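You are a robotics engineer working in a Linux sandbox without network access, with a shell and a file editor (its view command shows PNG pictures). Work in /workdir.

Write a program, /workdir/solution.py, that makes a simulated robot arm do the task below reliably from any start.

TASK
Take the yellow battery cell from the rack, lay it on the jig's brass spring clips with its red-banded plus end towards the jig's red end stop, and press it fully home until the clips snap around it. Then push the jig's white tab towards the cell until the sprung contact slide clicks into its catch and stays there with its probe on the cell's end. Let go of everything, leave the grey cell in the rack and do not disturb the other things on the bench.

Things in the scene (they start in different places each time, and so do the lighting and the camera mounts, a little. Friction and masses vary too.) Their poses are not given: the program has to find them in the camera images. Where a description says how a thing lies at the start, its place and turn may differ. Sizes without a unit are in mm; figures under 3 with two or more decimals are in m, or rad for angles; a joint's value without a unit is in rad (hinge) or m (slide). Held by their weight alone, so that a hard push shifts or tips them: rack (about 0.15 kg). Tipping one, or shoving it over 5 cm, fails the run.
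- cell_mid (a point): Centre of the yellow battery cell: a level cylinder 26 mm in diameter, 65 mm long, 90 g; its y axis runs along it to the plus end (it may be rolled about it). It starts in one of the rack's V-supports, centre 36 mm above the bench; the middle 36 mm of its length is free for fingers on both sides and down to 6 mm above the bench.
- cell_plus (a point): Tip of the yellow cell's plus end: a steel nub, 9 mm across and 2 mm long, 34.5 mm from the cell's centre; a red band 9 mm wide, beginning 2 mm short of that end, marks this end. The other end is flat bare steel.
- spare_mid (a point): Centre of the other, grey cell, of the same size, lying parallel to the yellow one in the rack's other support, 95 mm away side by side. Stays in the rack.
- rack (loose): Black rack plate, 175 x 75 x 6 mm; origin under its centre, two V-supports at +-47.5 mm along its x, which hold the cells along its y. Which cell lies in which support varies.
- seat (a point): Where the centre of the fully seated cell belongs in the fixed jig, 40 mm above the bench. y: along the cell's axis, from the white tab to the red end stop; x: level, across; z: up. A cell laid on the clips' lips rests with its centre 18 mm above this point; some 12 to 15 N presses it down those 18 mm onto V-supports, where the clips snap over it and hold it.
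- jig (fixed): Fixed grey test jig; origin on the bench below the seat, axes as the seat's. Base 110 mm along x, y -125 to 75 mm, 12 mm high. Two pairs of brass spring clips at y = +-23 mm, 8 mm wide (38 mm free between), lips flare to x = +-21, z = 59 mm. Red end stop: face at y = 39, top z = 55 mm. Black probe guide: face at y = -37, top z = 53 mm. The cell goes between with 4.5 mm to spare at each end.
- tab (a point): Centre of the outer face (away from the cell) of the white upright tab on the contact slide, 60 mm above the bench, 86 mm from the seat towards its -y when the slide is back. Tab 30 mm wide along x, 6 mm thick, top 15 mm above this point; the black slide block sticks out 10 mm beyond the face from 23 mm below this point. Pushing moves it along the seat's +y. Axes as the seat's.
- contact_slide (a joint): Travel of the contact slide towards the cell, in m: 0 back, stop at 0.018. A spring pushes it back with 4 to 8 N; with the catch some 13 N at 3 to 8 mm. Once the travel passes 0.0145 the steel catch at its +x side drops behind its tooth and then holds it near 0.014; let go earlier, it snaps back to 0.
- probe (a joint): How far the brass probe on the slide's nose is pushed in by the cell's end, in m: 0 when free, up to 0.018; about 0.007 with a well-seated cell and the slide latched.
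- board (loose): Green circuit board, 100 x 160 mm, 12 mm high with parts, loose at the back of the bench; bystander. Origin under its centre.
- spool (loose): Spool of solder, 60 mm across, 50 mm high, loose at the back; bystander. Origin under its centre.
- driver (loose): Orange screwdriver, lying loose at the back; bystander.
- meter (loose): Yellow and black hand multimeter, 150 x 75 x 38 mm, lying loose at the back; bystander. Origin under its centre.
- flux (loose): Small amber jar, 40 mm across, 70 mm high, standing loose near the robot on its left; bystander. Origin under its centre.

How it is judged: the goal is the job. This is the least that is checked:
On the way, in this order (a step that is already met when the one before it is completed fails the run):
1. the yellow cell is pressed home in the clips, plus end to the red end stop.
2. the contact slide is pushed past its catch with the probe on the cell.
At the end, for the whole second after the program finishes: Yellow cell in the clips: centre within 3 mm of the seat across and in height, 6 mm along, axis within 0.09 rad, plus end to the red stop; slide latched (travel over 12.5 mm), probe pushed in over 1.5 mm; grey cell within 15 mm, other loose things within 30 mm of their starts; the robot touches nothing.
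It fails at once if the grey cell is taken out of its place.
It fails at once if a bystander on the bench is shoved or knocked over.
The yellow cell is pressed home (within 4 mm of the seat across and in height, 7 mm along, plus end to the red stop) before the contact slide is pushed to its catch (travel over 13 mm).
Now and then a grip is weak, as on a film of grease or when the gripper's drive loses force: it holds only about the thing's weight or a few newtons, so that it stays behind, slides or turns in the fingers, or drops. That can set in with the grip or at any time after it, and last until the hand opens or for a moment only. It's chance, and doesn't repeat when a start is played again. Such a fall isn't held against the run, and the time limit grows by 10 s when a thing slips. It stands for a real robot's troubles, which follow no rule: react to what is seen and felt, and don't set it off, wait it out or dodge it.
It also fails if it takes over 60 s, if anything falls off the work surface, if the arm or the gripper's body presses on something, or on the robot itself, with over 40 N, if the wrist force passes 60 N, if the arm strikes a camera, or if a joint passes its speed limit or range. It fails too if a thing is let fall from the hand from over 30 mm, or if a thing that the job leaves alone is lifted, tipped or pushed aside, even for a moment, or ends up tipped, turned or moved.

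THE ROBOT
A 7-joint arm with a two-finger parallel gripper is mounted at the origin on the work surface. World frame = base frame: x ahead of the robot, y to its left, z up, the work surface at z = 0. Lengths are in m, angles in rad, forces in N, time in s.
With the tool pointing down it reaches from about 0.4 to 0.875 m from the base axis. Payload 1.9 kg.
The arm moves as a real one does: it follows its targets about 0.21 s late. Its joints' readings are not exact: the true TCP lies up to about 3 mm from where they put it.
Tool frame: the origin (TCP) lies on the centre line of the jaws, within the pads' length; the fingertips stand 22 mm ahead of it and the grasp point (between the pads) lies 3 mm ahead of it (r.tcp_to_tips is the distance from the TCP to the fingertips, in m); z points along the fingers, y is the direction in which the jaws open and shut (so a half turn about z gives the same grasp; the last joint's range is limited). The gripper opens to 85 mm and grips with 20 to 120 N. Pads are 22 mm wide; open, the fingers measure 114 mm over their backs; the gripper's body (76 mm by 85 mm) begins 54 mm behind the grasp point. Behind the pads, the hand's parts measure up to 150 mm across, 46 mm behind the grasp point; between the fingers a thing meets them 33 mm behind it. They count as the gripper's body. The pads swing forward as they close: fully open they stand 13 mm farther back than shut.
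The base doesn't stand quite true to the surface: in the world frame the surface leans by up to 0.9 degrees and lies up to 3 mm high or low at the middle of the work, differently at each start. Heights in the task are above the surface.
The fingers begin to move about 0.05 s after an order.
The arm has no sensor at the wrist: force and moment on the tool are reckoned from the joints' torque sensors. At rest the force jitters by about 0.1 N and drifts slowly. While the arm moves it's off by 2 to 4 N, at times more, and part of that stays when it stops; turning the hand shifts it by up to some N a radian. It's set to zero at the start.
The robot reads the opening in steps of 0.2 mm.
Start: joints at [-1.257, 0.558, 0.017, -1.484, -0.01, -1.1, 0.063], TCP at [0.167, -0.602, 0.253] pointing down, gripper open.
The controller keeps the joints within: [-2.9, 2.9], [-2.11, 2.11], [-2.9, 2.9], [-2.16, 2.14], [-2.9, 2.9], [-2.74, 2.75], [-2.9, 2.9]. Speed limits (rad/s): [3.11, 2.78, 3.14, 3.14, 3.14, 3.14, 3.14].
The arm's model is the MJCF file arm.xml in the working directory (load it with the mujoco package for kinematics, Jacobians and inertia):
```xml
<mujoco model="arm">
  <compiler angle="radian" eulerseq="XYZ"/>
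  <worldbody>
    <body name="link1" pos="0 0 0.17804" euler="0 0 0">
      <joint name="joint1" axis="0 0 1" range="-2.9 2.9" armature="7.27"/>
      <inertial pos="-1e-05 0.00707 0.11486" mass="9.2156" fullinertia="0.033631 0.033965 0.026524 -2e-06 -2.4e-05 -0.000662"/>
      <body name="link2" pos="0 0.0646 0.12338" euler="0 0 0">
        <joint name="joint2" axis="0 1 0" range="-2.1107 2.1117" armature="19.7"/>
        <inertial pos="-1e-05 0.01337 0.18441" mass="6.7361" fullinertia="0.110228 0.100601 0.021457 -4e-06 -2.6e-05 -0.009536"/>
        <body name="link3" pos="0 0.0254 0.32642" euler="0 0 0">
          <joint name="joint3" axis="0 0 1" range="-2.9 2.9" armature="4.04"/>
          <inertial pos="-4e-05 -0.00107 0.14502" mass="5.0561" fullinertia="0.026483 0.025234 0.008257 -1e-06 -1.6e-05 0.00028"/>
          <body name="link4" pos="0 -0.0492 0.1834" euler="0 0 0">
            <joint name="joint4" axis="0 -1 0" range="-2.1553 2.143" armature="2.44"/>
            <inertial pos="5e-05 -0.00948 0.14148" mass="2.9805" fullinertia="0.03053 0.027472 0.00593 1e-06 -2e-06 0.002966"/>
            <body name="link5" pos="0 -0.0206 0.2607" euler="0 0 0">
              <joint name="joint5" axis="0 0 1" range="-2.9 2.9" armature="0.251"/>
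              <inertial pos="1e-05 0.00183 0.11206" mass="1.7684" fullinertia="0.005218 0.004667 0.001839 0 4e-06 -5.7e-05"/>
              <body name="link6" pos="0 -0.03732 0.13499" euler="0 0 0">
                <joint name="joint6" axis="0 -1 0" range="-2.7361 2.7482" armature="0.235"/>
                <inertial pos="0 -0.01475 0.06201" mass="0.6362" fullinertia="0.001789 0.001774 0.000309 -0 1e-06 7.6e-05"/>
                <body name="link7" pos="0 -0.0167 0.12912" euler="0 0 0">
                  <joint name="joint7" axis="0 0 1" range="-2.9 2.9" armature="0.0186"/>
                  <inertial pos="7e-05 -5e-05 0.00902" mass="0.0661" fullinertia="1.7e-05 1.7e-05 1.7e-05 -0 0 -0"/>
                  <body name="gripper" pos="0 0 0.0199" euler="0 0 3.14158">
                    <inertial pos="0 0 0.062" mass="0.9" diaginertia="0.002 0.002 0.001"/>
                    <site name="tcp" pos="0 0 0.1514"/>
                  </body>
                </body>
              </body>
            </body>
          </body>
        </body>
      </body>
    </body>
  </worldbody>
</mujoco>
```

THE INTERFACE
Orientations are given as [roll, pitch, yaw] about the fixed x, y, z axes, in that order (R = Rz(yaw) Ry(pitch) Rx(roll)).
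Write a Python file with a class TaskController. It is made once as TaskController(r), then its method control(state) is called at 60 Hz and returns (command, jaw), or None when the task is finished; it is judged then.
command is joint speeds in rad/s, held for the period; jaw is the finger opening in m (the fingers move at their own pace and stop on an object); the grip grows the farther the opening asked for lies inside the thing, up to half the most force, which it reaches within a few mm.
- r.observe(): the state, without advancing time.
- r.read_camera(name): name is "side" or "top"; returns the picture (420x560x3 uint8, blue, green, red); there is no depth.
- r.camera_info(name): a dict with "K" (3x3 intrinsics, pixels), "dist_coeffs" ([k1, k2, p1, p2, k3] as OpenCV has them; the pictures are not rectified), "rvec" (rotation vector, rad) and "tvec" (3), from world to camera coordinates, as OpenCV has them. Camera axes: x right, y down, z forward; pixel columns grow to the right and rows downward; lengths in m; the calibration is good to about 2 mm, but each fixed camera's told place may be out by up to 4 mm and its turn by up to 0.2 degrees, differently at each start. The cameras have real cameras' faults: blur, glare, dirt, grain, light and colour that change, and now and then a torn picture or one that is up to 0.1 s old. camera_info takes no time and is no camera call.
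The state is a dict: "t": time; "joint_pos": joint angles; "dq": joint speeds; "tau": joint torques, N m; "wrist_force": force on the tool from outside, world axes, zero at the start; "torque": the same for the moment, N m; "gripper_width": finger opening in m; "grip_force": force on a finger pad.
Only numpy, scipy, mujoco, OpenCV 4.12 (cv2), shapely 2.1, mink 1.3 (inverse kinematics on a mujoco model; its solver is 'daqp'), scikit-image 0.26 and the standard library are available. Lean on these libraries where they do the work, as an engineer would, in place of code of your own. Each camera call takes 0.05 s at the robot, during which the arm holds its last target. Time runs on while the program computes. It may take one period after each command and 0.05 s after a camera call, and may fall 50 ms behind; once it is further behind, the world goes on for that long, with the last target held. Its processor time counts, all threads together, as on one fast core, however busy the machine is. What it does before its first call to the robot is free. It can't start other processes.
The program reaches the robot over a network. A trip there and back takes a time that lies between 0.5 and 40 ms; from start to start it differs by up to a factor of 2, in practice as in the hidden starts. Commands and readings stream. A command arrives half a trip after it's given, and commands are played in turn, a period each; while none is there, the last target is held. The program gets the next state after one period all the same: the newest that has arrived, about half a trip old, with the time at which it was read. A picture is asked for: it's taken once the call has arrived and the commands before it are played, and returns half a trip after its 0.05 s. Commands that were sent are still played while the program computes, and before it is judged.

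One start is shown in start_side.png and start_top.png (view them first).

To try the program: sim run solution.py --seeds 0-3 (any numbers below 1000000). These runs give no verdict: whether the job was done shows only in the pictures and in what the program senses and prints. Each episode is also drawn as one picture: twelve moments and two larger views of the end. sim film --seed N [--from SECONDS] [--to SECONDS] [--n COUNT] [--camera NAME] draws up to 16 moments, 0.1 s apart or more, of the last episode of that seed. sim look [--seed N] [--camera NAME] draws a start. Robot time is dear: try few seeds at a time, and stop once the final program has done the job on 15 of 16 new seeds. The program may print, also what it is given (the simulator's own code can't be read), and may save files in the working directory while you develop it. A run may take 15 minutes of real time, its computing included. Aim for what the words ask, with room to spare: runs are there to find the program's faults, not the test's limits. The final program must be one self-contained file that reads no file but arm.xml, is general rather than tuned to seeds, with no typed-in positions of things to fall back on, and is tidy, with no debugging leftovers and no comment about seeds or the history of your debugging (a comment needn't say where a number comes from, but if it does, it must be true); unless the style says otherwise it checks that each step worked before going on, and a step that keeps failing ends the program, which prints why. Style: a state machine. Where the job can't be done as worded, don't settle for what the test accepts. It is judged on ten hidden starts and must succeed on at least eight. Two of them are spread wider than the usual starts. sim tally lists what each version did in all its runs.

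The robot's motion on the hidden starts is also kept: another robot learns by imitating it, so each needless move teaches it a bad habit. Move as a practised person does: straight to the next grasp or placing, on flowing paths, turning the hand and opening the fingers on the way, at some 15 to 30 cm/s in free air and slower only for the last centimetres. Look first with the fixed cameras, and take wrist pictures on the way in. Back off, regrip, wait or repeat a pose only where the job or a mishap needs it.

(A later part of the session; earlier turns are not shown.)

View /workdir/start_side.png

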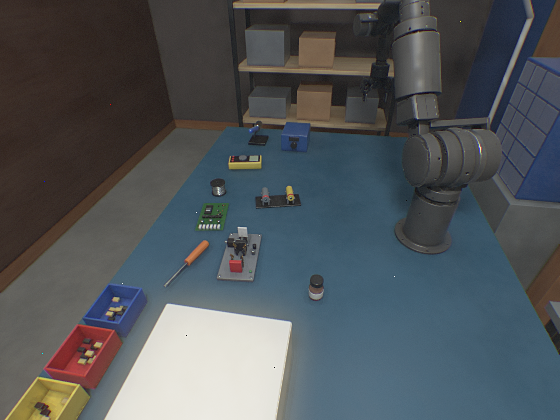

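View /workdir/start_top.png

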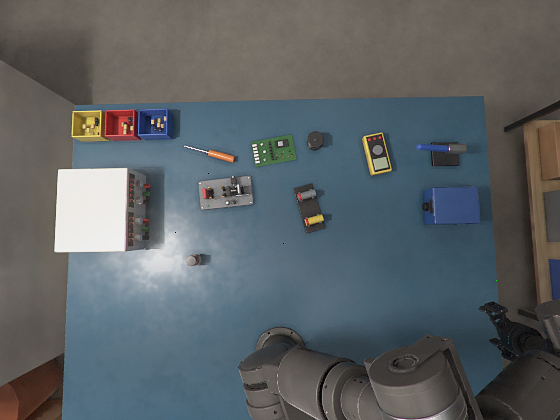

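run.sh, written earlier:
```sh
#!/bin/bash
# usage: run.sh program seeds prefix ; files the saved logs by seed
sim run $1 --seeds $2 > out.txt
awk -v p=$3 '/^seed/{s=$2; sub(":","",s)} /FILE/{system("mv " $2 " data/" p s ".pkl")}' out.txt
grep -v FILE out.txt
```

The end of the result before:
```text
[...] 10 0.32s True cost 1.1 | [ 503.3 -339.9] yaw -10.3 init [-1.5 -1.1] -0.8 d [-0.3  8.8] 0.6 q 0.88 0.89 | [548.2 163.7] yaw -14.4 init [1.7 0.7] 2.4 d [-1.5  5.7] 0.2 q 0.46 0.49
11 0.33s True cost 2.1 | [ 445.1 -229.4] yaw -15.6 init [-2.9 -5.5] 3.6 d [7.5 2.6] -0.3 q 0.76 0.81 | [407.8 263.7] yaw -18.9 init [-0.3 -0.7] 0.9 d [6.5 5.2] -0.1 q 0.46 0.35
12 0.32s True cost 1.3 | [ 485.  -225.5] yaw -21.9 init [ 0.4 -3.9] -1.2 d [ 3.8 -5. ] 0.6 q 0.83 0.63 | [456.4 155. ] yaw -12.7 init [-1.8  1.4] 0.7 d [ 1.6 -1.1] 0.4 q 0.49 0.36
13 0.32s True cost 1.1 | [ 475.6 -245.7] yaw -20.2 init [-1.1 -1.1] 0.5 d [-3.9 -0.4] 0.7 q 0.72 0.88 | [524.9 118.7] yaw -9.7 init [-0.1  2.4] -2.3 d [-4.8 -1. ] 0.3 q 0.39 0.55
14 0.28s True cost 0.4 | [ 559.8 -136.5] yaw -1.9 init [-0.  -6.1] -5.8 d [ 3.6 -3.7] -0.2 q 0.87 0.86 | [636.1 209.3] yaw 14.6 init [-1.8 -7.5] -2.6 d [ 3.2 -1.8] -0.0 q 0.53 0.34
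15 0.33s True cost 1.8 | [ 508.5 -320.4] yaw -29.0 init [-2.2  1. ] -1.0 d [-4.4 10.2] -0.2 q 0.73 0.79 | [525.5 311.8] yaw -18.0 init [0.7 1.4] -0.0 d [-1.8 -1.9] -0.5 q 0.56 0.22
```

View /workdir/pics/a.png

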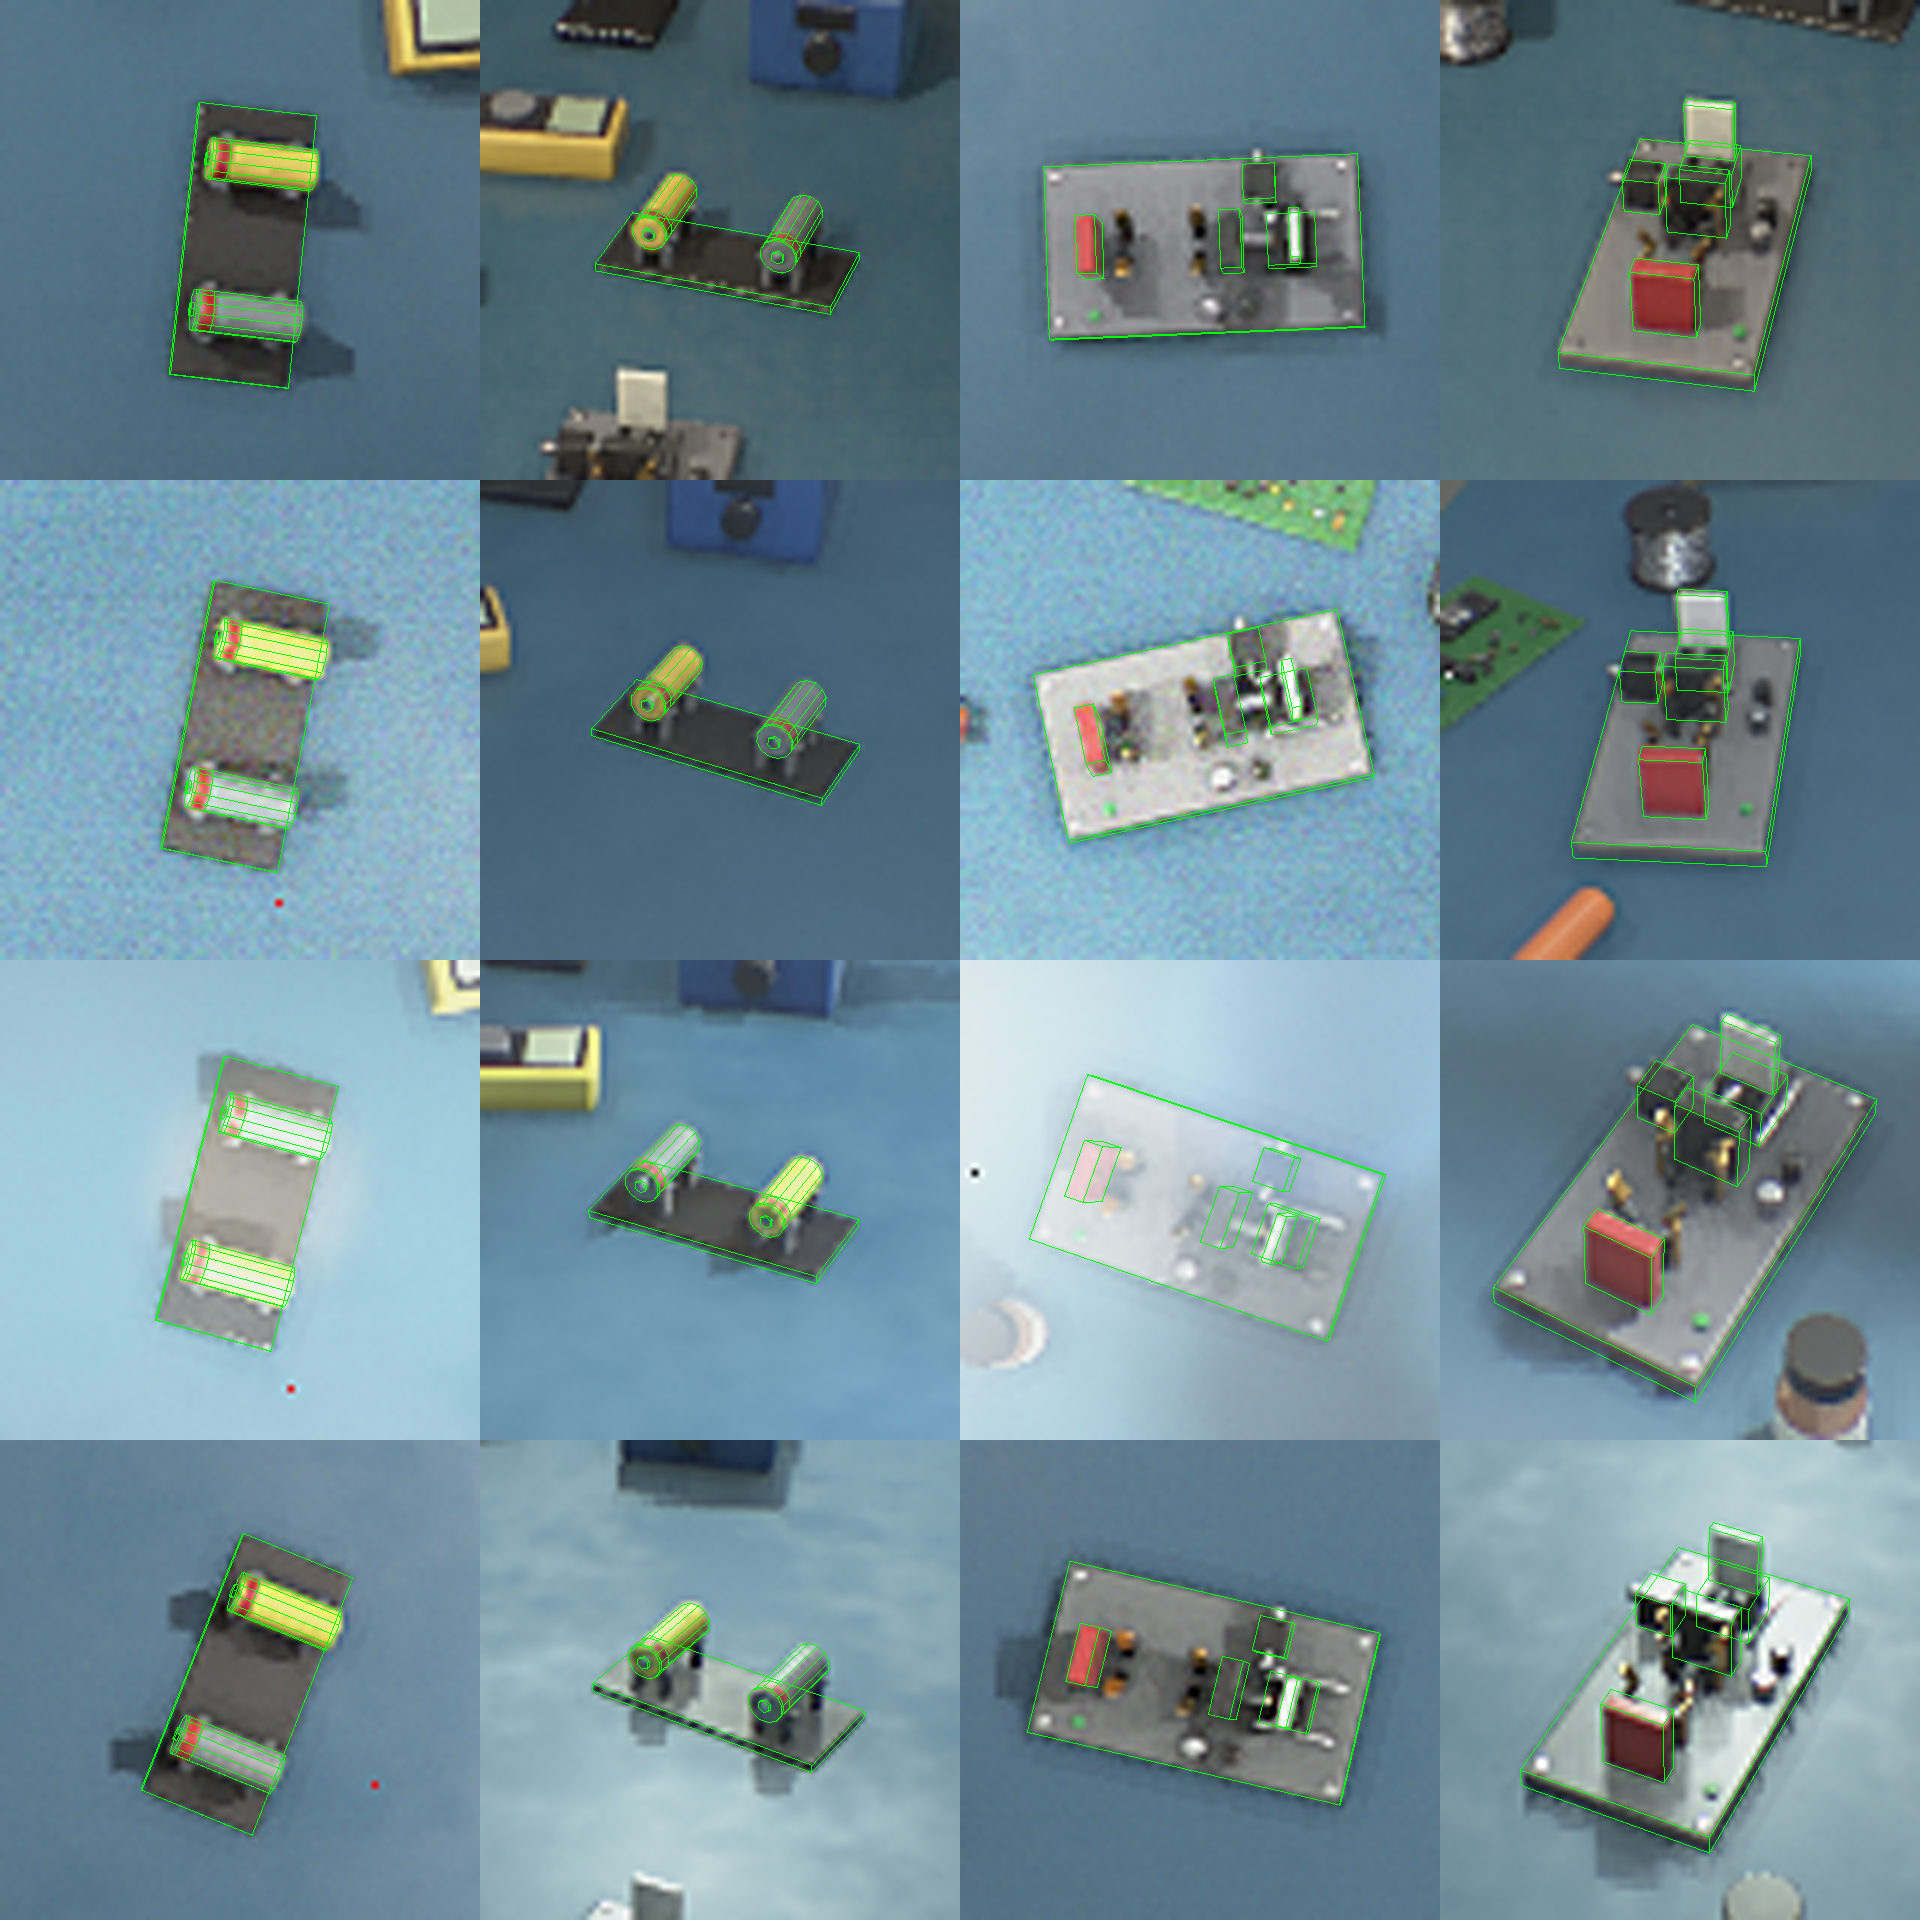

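```bash
cd /workdir; cat > arm.py <<'E'


# ---------------------------------------------------------------- arm

class Arm:
    """Turns poses of the hand into joint speeds.

    A hand pose lies at the grasp point, with x across the jaws and z up along the fingers.
    """

    TOOL_IN_HAND = np.array([[0.0, -1, 0], [-1, 0, 0], [0, 0, -1]])
    TCP_IN_HAND = 3 * MM * UP
    JOINT_SPEED = 2.2

    def __init__(self, joints):
        model = mujoco.MjModel.from_xml_path("arm.xml")
        self.sensed = mink.Configuration(model, joints)
        self.ordered = mink.Configuration(model, joints)
        self.reach = mink.FrameTask("tcp", "site", position_cost=1.0, orientation_cost=0.3)
        self.posture = mink.PostureTask(model, cost=[0, 0, 0.01, 0, 0.01, 0, 0], gain=0.05)
        self.posture.set_target(joints)
        self.limits = [mink.ConfigurationLimit(model, gain=0.3, min_distance_from_limits=0.03),
                       mink.VelocityLimit(model, {model.joint(i).name: self.JOINT_SPEED for i in range(model.njnt)})]
        self.target = self.hand_at(joints)

    def hand_at(self, joints):
        self.sensed.update(joints)
        tcp = self.sensed.get_transform_frame_to_world("tcp", "site")
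        rot = tcp.rotation().as_matrix() @ self.TOOL_IN_HAND.T
        pitch, _, yaw = Rotation.from_matrix(rot).as_euler("xyz")
        return Pose(tcp.translation() - rot @ self.TCP_IN_HAND, yaw, pitch)

    def speeds_towards(self, hand):
        self.target = hand
        self.reach.set_target(mink.SE3.from_rotation_and_translation(
            mink.SO3.from_matrix(hand.rot @ self.TOOL_IN_HAND), hand.to_world(self.TCP_IN_HAND)))
        speeds = mink.solve_ik(self.ordered, [self.reach, self.posture], DT, "daqp", 1e-6, limits=self.limits)
        self.ordered.integrate_inplace(speeds, DT)
        return speeds

    def last_joint_at(self, pos, yaw):
        """Roughly where the last joint would stand with the hand moved to a place and turn."""
        swing = np.arctan2(pos[1], pos[0]) - np.arctan2(self.target.pos[1], self.target.pos[0])
        return self.ordered.q[-1] + swing - (yaw - self.target.yaw)


def sweep(start, via, end, speed=0.28, landing=0.04, end_speed=0.0):
    """Poses, a period apart, along a smooth curve that rounds off the `via` points.

    The hand turns on the way, and slows to the `landing` speed over the last centimetres.
    """
    acceleration, turn_rate = 0.9, 1.4
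    controls = np.array([start.pos, *via, end.pos])
    degree = min(2, len(controls) - 1)
    knots = np.r_[[0] * degree, np.linspace(0, 1, len(controls) - degree + 1), [1] * degree]
    points = BSpline(knots, controls, degree)(np.linspace(0, 1, 300))
    gaps = np.linalg.norm(np.diff(points, axis=0), axis=1) + 1e-8
    along = np.r_[0, np.cumsum(gaps)]
    share = np.clip((along / along[-1] - 0.06) / 0.84, 0, 1)
    turned = share * share * (3 - 2 * share)
    turn = np.array([end.yaw - start.yaw, end.pitch - start.pitch])
    bend = np.linalg.norm(np.gradient(np.gradient(points, along, axis=0), along, axis=0), axis=1)
    caps = np.minimum.reduce([np.full_like(along, speed), np.sqrt(acceleration / (bend + 1e-6)),
                              turn_rate / (np.linalg.norm(turn) * np.abs(np.gradient(turned, along)) + 1e-6),
                              landing + 4 * (along[-1] - along)])
    caps[0], caps[-1] = 0, end_speed
    gain = 2 * acceleration * along
    speeds = np.sqrt(np.maximum(0, np.minimum(np.minimum.accumulate(caps ** 2 - gain) + gain,
                                              np.minimum.accumulate((caps ** 2 + gain)[::-1])[::-1] - gain)))
    times = np.r_[0, np.cumsum(2 * gaps / (speeds[:-1] + speeds[1:]))]
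    table = np.c_[points, np.outer(turned, turn) + [start.yaw, start.pitch]]
    for t in np.arange(DT, times[-1] + DT, DT):
        row = [np.interp(t, times, column) for column in table.T]
        yield Pose(row[:3], *row[3:])
E
cat > ctl0.py <<'E'

import pickle,os
class TaskController:
    def __init__(s,r):
        s.r=r;s.cams=[Camera(r.camera_info(n)) for n in('top','side')];s.arm=None;s.jaw=.085;s.g=s.run();s.log=[];s.pics={};s.name='';s.F=deque(maxlen=4)
    def control(s,st):
        s.st=st;s.F.append(st['wrist_force']);s.force=np.mean(s.F,0)
        if s.arm: s.hand=s.arm.hand_at(st['joint_pos'])
        try: p=next(s.g)
        except StopIteration:
            name='data/%d.pkl'%os.getpid(); pickle.dump(dict(log=s.log,pics=s.pics,info=[s.r.camera_info(n) for n in('top','side')]),open(name,'wb')); print('FILE',name); return None
        if s.arm: s.log.append((s.name,st,s.jig.to_local(s.hand.pos),s.jig.to_local(s.arm.target.pos),st['wrist_force']@s.jig.rot))
        return (s.arm.speeds_towards(p) if p else np.zeros(7)),s.jaw
    def snap(s,k,n=1):
        s.pics[k]=([[s.r.read_camera(c) for _ in range(n)] for c in('top','side')],s.r.observe()['joint_pos'])
    def wait(s,t):
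        for _ in range(int(t*60)): yield
    def run(s):
        s.snap('start',3)
        cell,jig,s.cams,bench=survey([View(c,f) for c,f in zip(s.cams,s.pics['start'][0])]);s.jig=jig
        yield
        s.arm=a=Arm(s.st['joint_pos']);s.hand=a.target
        s.name='reach';s.jaw=.055
        yield from sweep(a.target,[cell.pos+.12*UP,cell.pos+.015*UP],cell)
        yield from s.wait(.15)
        s.name='grip';s.jaw=.015
        yield from s.wait(.6)
        s.snap('grip')
        s.name='carry'
        yield from sweep(a.target,[cell.pos+.09*UP,jig.pos+.125*UP],Pose(jig.pos+.085*UP,jig.yaw))
        s.name='hover'
        yield from s.wait(.35)
        s.snap('hover')
        v=View(s.cams[1],s.pics['hover'][0][1]);p,sc=align(v,CELL_MODEL,s.hand);p,q=fit([v],CELL_MODEL,p,(0,2))
        e=p.pos-s.hand.pos;print('hover',e*1e3,sc,q);e[2]=0
        yield
        s.name='press';f0=s.force
        yield from sweep(a.target,[jig.pos+.075*UP-e,jig.pos+.065*UP-e],Pose(jig.pos+.042*UP-e,jig.yaw),speed=.05,landing=.01,end_speed=.006)
        s.name='creep'
        for _ in range(90):
            if s.force[2]-f0[2]>22: break
            yield Pose(a.target.pos-.006*DT*UP,jig.yaw)
        s.name='hold'
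        yield from s.wait(.3)
        s.name='open';s.jaw=.04
        yield from s.wait(.35)
        s.snap('open')
        s.name='hop'
        for p in sweep(a.target,jig.to_world(MM*np.array([(0,0,110),(0,-70,110),(0,-114,110),(0,-114,68)]))-e,Pose(jig.to_world([0,-.104,.068])-e,jig.yaw),landing=.03,end_speed=.03):
            if jig.to_local(s.hand.pos)[2]>.075:s.jaw=0
            yield p
        s.name='push';f0=s.force
        while True:
            y=jig.to_local(a.target.pos)[1]
            if y>-.07 or (s.force-f0)@jig.rot[:,1]>22: break
            yield Pose(a.target.pos+(.03 if y<-.088 else .008)*DT*jig.rot[:,1],jig.yaw)
        s.name='back'
        yield from sweep(a.target,[jig.to_world([0,-.105,.068])-e],Pose(jig.to_world([0,-.11,.15])-e,jig.yaw))
        yield from s.wait(.3)
        s.snap('end')
E
cat vis.py arm.py ctl0.py > t0.py; ./run.sh t0.py 0-2 a
cat > lg.py <<'E'
import pickle,sys,numpy as np
np.set_printoptions(precision=1,suppress=True,linewidth=200)
L=pickle.load(open(f'data/{sys.argv[1]}.pkl','rb'))['log']
for n,st,h,t,f in [l for l in L if l[0] in sys.argv[3:]][::int(sys.argv[2])]:
    print(n,'%.2f'%st['t'],h*1e3,t*1e3,f,'w%.1f g%.0f'%(st['gripper_width']*1e3,st['grip_force']))
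E
python lg.py a0 3 grip hover press creep hold open push back
```

```text
seed 0: ran (15.75 s, 0.16 s of it while the program computed)
  peaks (forces smoothed over 0.04 s; joint_speed as a share of its limit): {'wrist_N': 45.22, 'joint_speed': 0.58}
  printed:
    hover [ 3.88737665  0.75331883 -2.15646948] 0.4938597083091736 0.5420752
seed 1: ran (15.99 s, 0.17 s of it while the program computed)
  peaks (forces smoothed over 0.04 s; joint_speed as a share of its limit): {'wrist_N': 54.26, 'joint_speed': 0.29}
  printed:
    hover [4.31404550e-01 2.49800181e-13 2.93673377e-01] 0.7673165202140808 0.7586363
seed 2: ran (16.11 s, 0.38 s of it while the program computed)
  peaks (forces smoothed over 0.04 s; joint_speed as a share of its limit): {'wrist_N': 44.16, 'joint_speed': 0.3}
  printed:
    hover [5.39010095 1.41125536 0.35560991] 0.5380603671073914 0.5285174
seed 0 drawn, picture: /workdir/pics/film_20_0.png
seed 1 drawn, picture: /workdir/pics/film_20_1.png
seed 2 drawn, picture: /workdir/pics/film_20_2.png
3 run
grip 3.77 [ 100.9 -229.1   37.9] [  99.7 -229.4   34.2] [-2.3 -1.1 -0.5] w55.0 g0
grip 3.83 [ 100.8 -229.1   36.7] [  99.7 -229.4   34.2] [-2.1 -1.  -0.3] w55.0 g0
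grip 3.88 [ 100.7 -229.1   36. ] [  99.7 -229.4   34.2] [-2.6 -1.2 -0.2] w49.1 g0
grip 3.92 [ 100.7 -229.1   35.7] [  99.7 -229.4   34.2] [-2.8 -0.9 -0. ] w41.7 g0
grip 3.98 [ 100.7 -229.2   35.5] [  99.7 -229.4   34.2] [-2.8 -0.9 -0. ] w34.3 g0
grip 4.03 [ 100.5 -229.3   35.3] [  99.7 -229.4   34.2] [-4.2 -2.3  0.6] w26.7 g0
grip 4.08 [ 100.6 -229.2   35.3] [  99.7 -229.4   34.2] [-4.7  2.6 12.9] w24.3 g58
grip 4.12 [ 100.6 -229.2   35.3] [  99.7 -229.4   34.2] [-4.3  1.9 11.4] w24.3 g58
grip 4.17 [ 100.6 -229.2   35.3] [  99.7 -229.4   34.2] [-4.3  1.8 11.2] w24.3 g58
grip 4.22 [ 100.6 -229.2   35.3] [  99.7 -229.4   34.2] [-4.2  1.8 11.2] w24.3 g58
grip 4.28 [ 100.6 -229.2   35.3] [  99.7 -229.4   34.2] [-4.2  1.8 11.2] w24.3 g58
grip 4.33 [ 100.6 -229.2   35.3] [  99.7 -229.4   34.2] [-4.3  1.8 11.1] w24.3 g58
hover 6.12 [-0.4 -8.8 96.2] [ 0.  0. 85.] [ 2.5 -0.3 -1.8] w24.3 g59
hover 6.17 [-0.4 -6.5 92.9] [ 0.  0. 85.] [ 3.3  0.2 -1.1] w24.3 g59
hover 6.22 [-0.3 -5.  90.1] [ 0.  0. 85.] [ 3.8 -1.  -1.6] w24.3 g59
hover 6.27 [-0.2 -4.1 88.1] [ 0.  0. 85.] [ 2.6 -0.5 -2.2] w24.3 g59
hover 6.32 [-0.  -3.4 86.8] [ 0.  0. 85.] [ 2.3  0.1 -1.1] w24.3 g59
hover 6.37 [ 0.3 -2.9 86.2] [ 0.  0. 85.] [ 3.   0.1 -1.1] w24.3 g59
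hover 6.42 [ 0.5 -2.5 85.9] [ 0.  0. 85.] [ 2.6 -0.6 -0.9] w24.3 g59
hover 6.47 [ 0.8 -2.1 85.8] [ 0.  0. 85.] [ 2.4 -0.4 -0.7] w24.3 g59
press 6.62 [ 1.  -1.5 85.7] [-0.2 -0.1 84.5] [ 2.3 -0.4 -0.7] w24.3 g59
press 6.67 [ 1.1 -1.3 85.6] [-0.9 -0.5 82.4] [ 2.3 -0.2 -0.7] w24.3 g59
press 6.72 [ 1.1 -1.2 85.4] [-1.6 -0.9 80. ] [ 2.2 -0.1 -1. ] w24.3 g59
press 6.77 [ 1.4 -0.8 84.9] [-2.2 -1.3 77.7] [ 1.8 -0.7 -1.3] w24.3 g59
press 6.82 [ 1.9 -0.2 84.1] [-2.8 -1.6 75.3] [ 1.5 -0.7 -1.4] w24.3 g59
press 6.87 [ 2.5  0.5 83. ] [-3.2 -1.9 72.8] [ 1.3  0.3 -1.3] w24.3 g59
press 6.92 [ 3.   1.2 81.5] [-3.4 -2.  70.3] [ 2.  -0.2 -0.2] w24.3 g59
press 6.97 [ 3.3  1.6 79.6] [-3.4 -2.  67.8] [ 2.5 -0.5 -0.5] w24.3 g59
press 7.02 [ 2.2  1.  77. ] [-3.4 -2.  65.3] [ 2.9 -0.5 -1.6] w24.3 g59
press 7.07 [ 0.8  0.1 74.1] [-3.4 -2.  62.8] [ 2.1 -0.3 -1.1] w24.3 g59
press 7.12 [-0.5 -0.2 71.2] [-3.4 -2.  60.3] [ 2.3  0.4 -0.6] w24.3 g59
press 7.17 [-1.3 -0.5 68.4] [-3.4 -2.  57.8] [ 2.9  0.2 -0.4] w24.3 g59
press 7.22 [-1.8 -0.7 65.8] [-3.4 -2.  55.3] [ 2.8  0.7 -1.2] w24.3 g59
press 7.27 [-2.1 -0.9 63.1] [-3.4 -2.  52.8] [ 3.   0.5 -0.8] w24.3 g59
press 7.32 [-2.4 -1.1 60.6] [-3.4 -2.  50.4] [ 3.1 -1.1 -1.2] w24.3 g59
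press 7.37 [-2.1 -0.8 58.2] [-3.4 -2.  48.4] [ 5.4 -0.7  7.6] w24.3 g60
press 7.42 [-1.9 -0.6 56. ] [-3.4 -2.  46.8] [ 4.1 -1.3 12. ] w24.3 g60
press 7.47 [-1.9 -0.5 53.9] [-3.4 -2.  45.5] [ 4.9 -0.4 10.4] w24.3 g60
press 7.52 [-2.  -0.5 51.8] [-3.4 -2.  44.4] [5.3 0.6 6.4] w24.3 g60
press 7.57 [-2.1 -0.6 49.7] [-3.4 -2.  43.5] [5.8 0.3 1.4] w24.3 g59
press 7.62 [-2.2 -0.7 47.8] [-3.4 -2.  42.8] [ 7.4  0.6 -2.4] w24.3 g59
press 7.67 [-2.4 -0.8 46.1] [-3.4 -2.  42.2] [ 8.9  0.8 -4.9] w24.3 g59
creep 7.72 [-2.5 -0.9 44.8] [-3.4 -2.  41.9] [ 9.5  0.8 -5.7] w24.3 g59
creep 7.77 [-2.5 -1.  43.7] [-3.4 -2.  41.6] [ 9.6  0.4 -5.7] w24.3 g59
creep 7.82 [-2.6 -0.9 42.9] [-3.4 -2.  41.3] [ 9.4 -0.2 -5. ] w24.3 g59
creep 7.87 [-2.6 -1.  42.4] [-3.4 -2.  41. ] [ 9.5  0.1 -2.3] w24.3 g59
creep 7.92 [-2.4 -0.8 42. ] [-3.4 -2.  40.7] [10.9 -1.   3.2] w24.3 g60
creep 7.97 [-2.2 -0.8 41.8] [-3.4 -2.  40.4] [11.3 -2.5  6.1] w24.3 g60
creep 8.02 [-2.1 -0.7 41.7] [-3.4 -2.  40.1] [11.5 -3.1  8.4] w24.3 g60
creep 8.07 [-2.  -0.6 41.5] [-3.4 -2.  39.8] [11.3 -3.3 12. ] w24.3 g61
creep 8.12 [-1.9 -0.6 41.4] [-3.4 -2.  39.5] [10.7 -3.5 18.4] w24.3 g61
creep 8.17 [-1.9 -0.6 41.3] [-3.4 -2.  39.2] [ 9.7 -4.1 23.6] w24.3 g62
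hold 8.22 [-1.9 -0.6 41.3] [-3.4 -2.  39.1] [ 8.5 -4.6 28.6] w24.3 g62
hold 8.27 [-1.9 -0.5 41.2] [-3.4 -2.  39.1] [ 7.5 -5.2 32.9] w24.3 g63
hold 8.32 [-1.9 -0.5 41.2] [-3.4 -2.  39.1] [ 6.8 -5.4 36.8] w24.3 g63
hold 8.37 [-1.9 -0.5 41.2] [-3.4 -2.  39.1] [ 6.5 -6.  38.2] w24.3 g63
hold 8.42 [-1.9 -0.5 41.2] [-3.4 -2.  39.1] [ 6.1 -6.1 39.3] w24.3 g63
hold 8.47 [-1.9 -0.5 41.1] [-3.4 -2.  39.1] [ 5.9 -6.2 40. ] w24.3 g64
open 8.52 [-1.9 -0.5 41.1] [-3.4 -2.  39.1] [ 5.8 -6.3 40.4] w24.3 g64
open 8.57 [-2.2 -0.4 40.6] [-3.4 -2.  39.1] [ 1.7 -0.2 -0.3] w28.0 g0
open 8.62 [-2.9 -0.8 39.8] [-3.4 -2.  39.1] [ 2.7 -1.1 -0.3] w35.2 g0
open 8.67 [-3.5 -1.1 39.1] [-3.4 -2.  39.1] [ 2.1 -0.6 -0.1] w39.8 g0
open 8.72 [-3.8 -1.2 38.7] [-3.4 -2.  39.1] [ 2.7 -0.6 -0. ] w40.0 g0
open 8.77 [-3.9 -1.2 38.5] [-3.4 -2.  39.1] [ 2.9 -0.3 -0.2] w40.0 g0
open 8.82 [-3.9 -1.2 38.5] [-3.4 -2.  39.1] [ 2.7 -0.3 -0.1] w40.0 g0
push 10.40 [  -3.2 -112.7   71.9] [  -3.4 -105.    68. ] [ 2.9  0.  -0.4] w0.0 g0
push 10.45 [  -3.5 -111.9   70. ] [  -3.4 -103.5   68. ] [ 2.5  0.2 -0.8] w0.0 g0
push 10.50 [  -4.1 -110.7   68.8] [  -3.4 -102.    68. ] [ 2.4 -0.2 -0.4] w0.0 g0
push 10.55 [  -4.8 -109.3   68.2] [  -3.4 -100.5   68. ] [ 2.3 -0.6  0. ] w0.0 g0
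push 10.60 [  -5.6 -107.8   67.7] [ -3.4 -99.   68. ] [ 3.  -0.7  0.1] w0.0 g0
push 10.65 [  -6.5 -106.4   67.4] [ -3.4 -97.5  68. ] [ 3.5 -1.   0. ] w0.0 g0
push 10.70 [  -7.3 -104.9   67.1] [ -3.4 -96.   68. ] [ 2.4 -0.9 -0.1] w0.0 g0
push 10.75 [  -6.8 -102.8   67.2] [ -3.4 -94.5  68. ] [ 2.  -1.  -0.3] w0.0 g0
push 10.80 [  -5.7 -100.4   67.4] [ -3.4 -93.   68. ] [ 2.7 -0.6 -0.2] w0.0 g0
push 10.85 [ -4.7 -98.1  67.5] [ -3.4 -91.5  68. ] [ 2.2 -0.2  0.3] w0.0 g0
push 10.90 [ -4.4 -96.3  67.6] [ -3.4 -90.   68. ] [ 0.7 -4.5  1.3] w0.0 g2
push 10.95 [ -4.4 -94.9  67.6] [ -3.4 -88.5  68. ] [ 1.2 -5.   1.7] w-0.0 g2
push 11.00 [ -4.5 -93.6  67.6] [ -3.4 -87.7  68. ] [ 1.6 -9.4  2.7] w-0.0 g4
push 11.05 [ -4.5 -92.2  67.6] [ -3.4 -87.3  68. ] [  1.4 -10.6   4.2] w-0.0 g5
push 11.10 [ -4.5 -91.1  67.6] [ -3.4 -86.9  68. ] [  1.2 -12.    5. ] w-0.0 g5
push 11.15 [ -4.4 -89.9  67.6] [ -3.4 -86.5  68. ] [-0.9 -7.3  3.9] w0.0 g3
push 11.20 [ -4.4 -89.   67.6] [ -3.4 -86.1  68. ] [-0.3 -7.4  3.5] w-0.0 g3
push 11.25 [ -4.4 -88.2  67.6] [ -3.4 -85.7  68. ] [-0.4 -8.4  4. ] w-0.0 g4
push 11.30 [ -4.4 -87.6  67.6] [ -3.4 -85.3  68. ] [-0.6 -8.6  3.9] w-0.0 g4
push 11.35 [ -4.4 -87.2  67.6] [ -3.4 -84.9  68. ] [-0.8 -8.4  3.7] w-0.0 g4
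push 11.40 [ -4.4 -86.7  67.6] [ -3.4 -84.5  68. ] [-0.4 -8.6  4.1] w-0.0 g4
push 11.45 [ -4.4 -86.3  67.6] [ -3.4 -84.1  68. ] [-0.  -8.7  3.9] w-0.0 g4
push 11.50 [ -4.5 -85.9  67.6] [ -3.4 -83.7  68. ] [-0.1 -8.8  4. ] w-0.0 g4
push 11.55 [ -4.4 -85.5  67.6] [ -3.4 -83.3  68. ] [ 0.1 -8.5  4.4] w-0.0 g4
push 11.60 [ -4.5 -85.1  67.6] [ -3.4 -82.9  68. ] [ 0.1 -8.7  4.9] w-0.0 g4
push 11.65 [ -4.5 -84.7  67.6] [ -3.4 -82.5  68. ] [ 0.2 -8.9  5.1] w-0.0 g4
push 11.70 [ -4.5 -84.4  67.6] [ -3.4 -82.1  68. ] [ 0.6 -9.   5.1] w-0.0 g4
push 11.75 [ -4.5 -84.   67.6] [ -3.4 -81.7  68. ] [ 0.9 -9.5  5.2] w-0.0 g4
push 11.80 [ -4.5 -83.6  67.6] [ -3.4 -81.3  68. ] [ 1.2 -9.2  5.2] w-0.0 g4
push 11.85 [ -4.5 -83.2  67.6] [ -3.4 -80.9  68. ] [ 1.7 -9.5  4.6] w-0.0 g4
push 11.90 [ -4.4 -82.7  67.6] [ -3.4 -80.5  68. ] [ 1.2 -8.9  4.6] w-0.0 g4
push 11.95 [ -4.4 -82.3  67.6] [ -3.4 -80.1  68. ] [ 1.9 -8.6  5.4] w-0.0 g4
push 12.00 [ -4.4 -82.   67.6] [ -3.4 -79.7  68. ] [ 1.8 -9.2  4.6] w-0.0 g4
push 12.05 [ -4.4 -81.6  67.6] [ -3.4 -79.3  68. ] [ 1.5 -9.6  4.5] w-0.0 g4
push 12.10 [ -4.4 -81.2  67.6] [ -3.4 -78.9  68. ] [ 1.5 -9.7  5.1] w-0.0 g4
push 12.15 [ -4.4 -80.8  67.6] [ -3.4 -78.5  68. ] [ 1.9 -9.7  5.2] w-0.0 g4
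push 12.20 [ -4.4 -80.4  67.6] [ -3.4 -78.1  68. ] [ 1.4 -9.7  5.1] w-0.0 g5
push 12.25 [ -4.4 -80.1  67.6] [ -3.4 -77.7  68. ] [ 0.9 -9.7  5.6] w-0.0 g5
push 12.30 [ -4.4 -79.7  67.6] [ -3.4 -77.3  68. ] [ 0.6 -9.7  5.5] w-0.0 g5
push 12.35 [ -4.4 -79.3  67.6] [ -3.4 -76.9  68. ] [ 0.4 -9.7  6.3] w-0.0 g5
push 12.40 [ -4.5 -79.1  67.6] [ -3.4 -76.5  68. ] [  2.  -15.    8.4] w-0.0 g7
push 12.45 [ -4.5 -79.1  67.7] [ -3.4 -76.1  68. ] [  3.3 -18.1   9.3] w-0.0 g9
push 12.50 [ -4.6 -79.   67.7] [ -3.4 -75.7  68. ] [  4.5 -20.2  10.2] w-0.0 g10
push 12.55 [ -4.6 -79.   67.7] [ -3.4 -75.3  68. ] [  5.2 -22.8  11.3] w-0.0 g11
push 12.60 [ -4.6 -79.   67.7] [ -3.4 -74.9  68. ] [  4.5 -21.8  10.5] w-0.0 g11
push 12.65 [ -4.6 -79.   67.7] [ -3.4 -74.5  68. ] [  4.3 -22.9  11.1] w-0.0 g11
push 12.70 [ -4.6 -78.9  67.7] [ -3.4 -74.1  68. ] [  4.9 -24.9  11.9] w-0.0 g12
push 12.75 [ -4.7 -78.9  67.7] [ -3.4 -73.7  68. ] [  4.9 -26.1  12.5] w-0.0 g13
push 12.80 [ -4.7 -78.9  67.7] [ -3.4 -73.3  68. ] [  5.5 -27.3  12.8] w-0.0 g14
push 12.85 [ -4.7 -78.9  67.7] [ -3.4 -72.9  68. ] [  5.8 -28.9  13.5] w-0.0 g15
push 12.90 [ -4.7 -78.9  67.7] [ -3.4 -72.5  68. ] [  6.  -30.6  13.9] w-0.0 g15
push 12.95 [ -4.7 -78.8  67.7] [ -3.4 -72.1  68. ] [  6.4 -32.3  14.5] w-0.0 g16
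push 13.00 [ -4.7 -78.8  67.7] [ -3.4 -71.7  68. ] [  6.7 -33.6  15.1] w-0.0 g17
push 13.05 [ -4.8 -78.8  67.7] [ -3.4 -71.3  68. ] [  7.1 -35.1  15.6] w-0.0 g17
push 13.10 [ -4.8 -78.8  67.8] [ -3.4 -70.9  68. ] [  7.3 -36.4  16.1] w-0.0 g18
push 13.15 [ -4.8 -78.7  67.8] [ -3.4 -70.5  68. ] [  7.5 -37.9  16.6] w-0.0 g19
push 13.20 [ -4.8 -78.7  67.8] [ -3.4 -70.1  68. ] [  7.6 -39.5  17.3] w-0.0 g20
back 13.25 [ -4.8 -78.7  67.8] [ -3.4 -70.5  68. ] [  7.7 -41.1  17.4] w-0.0 g20
back 13.30 [ -4.8 -78.7  67.8] [ -3.4 -73.1  68.2] [  7.9 -42.6  17.9] w-0.0 g21
back 13.35 [ -4.8 -78.7  67.8] [ -3.4 -77.9  69. ] [  7.3 -41.4  17.9] w-0.0 g20
back 13.40 [ -4.8 -78.7  67.8] [ -3.4 -84.4  71.8] [  7.2 -41.5  17.9] w-0.0 g20
back 13.45 [ -4.8 -78.7  67.8] [ -3.4 -91.   77. ] [  6.7 -40.2  17.6] w-0.0 g20
back 13.50 [ -4.4 -79.1  67.9] [ -3.4 -97.   84.8] [ -2.3 -14.7   1.5] w0.0 g7
back 13.55 [ -3.  -80.6  69.3] [  -3.4 -102.2   95.7] [-1.6 -8.5 -8.6] w0.0 g4
back 13.60 [ -1.7 -83.6  72.4] [  -3.4 -105.8  107. ] [ 2.  -1.7 -2.5] w0.0 g0
back 13.65 [ -0.5 -87.2  78.2] [  -3.4 -108.   116.4] [ 2.6 -0.6 -2.9] w0.0 g0
back 13.70 [ -0.3 -91.4  86.3] [  -3.4 -109.3  124.3] [ 2.7 -0.7 -1.8] w0.0 g0
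back 13.75 [  0.2 -95.3  95.6] [  -3.4 -110.2  130.7] [ 3.7  0.3 -1.1] w0.0 g0
back 13.80 [  0.3 -98.7 104.8] [  -3.4 -110.8  136. ] [ 3.4 -0.2  0. ] w0.0 g0
back 13.85 [  -0.3 -101.8  113.1] [  -3.4 -111.3  140.3] [2.3 0.3 1.1] w0.0 g0
back 13.90 [  -1.3 -104.3  120.2] [  -3.4 -111.6  143.9] [ 1.6 -0.2 -0.6] w0.0 g0
back 13.95 [  -2.7 -106.6  126.1] [  -3.4 -111.8  146.8] [ 1.4 -0.3 -0.1] w0.0 g0
back 14.00 [  -4.2 -108.5  131.1] [  -3.4 -111.9  149.2] [ 3.6  0.7 -0.7] w0.0 g0
back 14.05 [  -5.1 -109.9  135.5] [  -3.4 -112.   150. ] [ 2.1  0.  -0.7] w0.0 g0
back 14.10 [  -4.8 -110.5  139.6] [  -3.4 -112.   150. ] [ 2.5 -0.5 -0.2] w0.0 g0
back 14.15 [  -4.1 -110.8  143. ] [  -3.4 -112.   150. ] [ 2.5  0.  -0.8] w0.0 g0
back 14.20 [  -3.6 -111.2  145.5] [  -3.4 -112.   150. ] [ 2.4 -0.7 -0.7] w0.0 g0
back 14.25 [  -3.4 -111.5  147. ] [  -3.4 -112.   150. ] [ 2.4 -0.  -0.4] w0.0 g0
back 14.30 [  -3.3 -111.8  147.9] [  -3.4 -112.   150. ] [ 2.1 -0.6 -0.8] w0.0 g0
```

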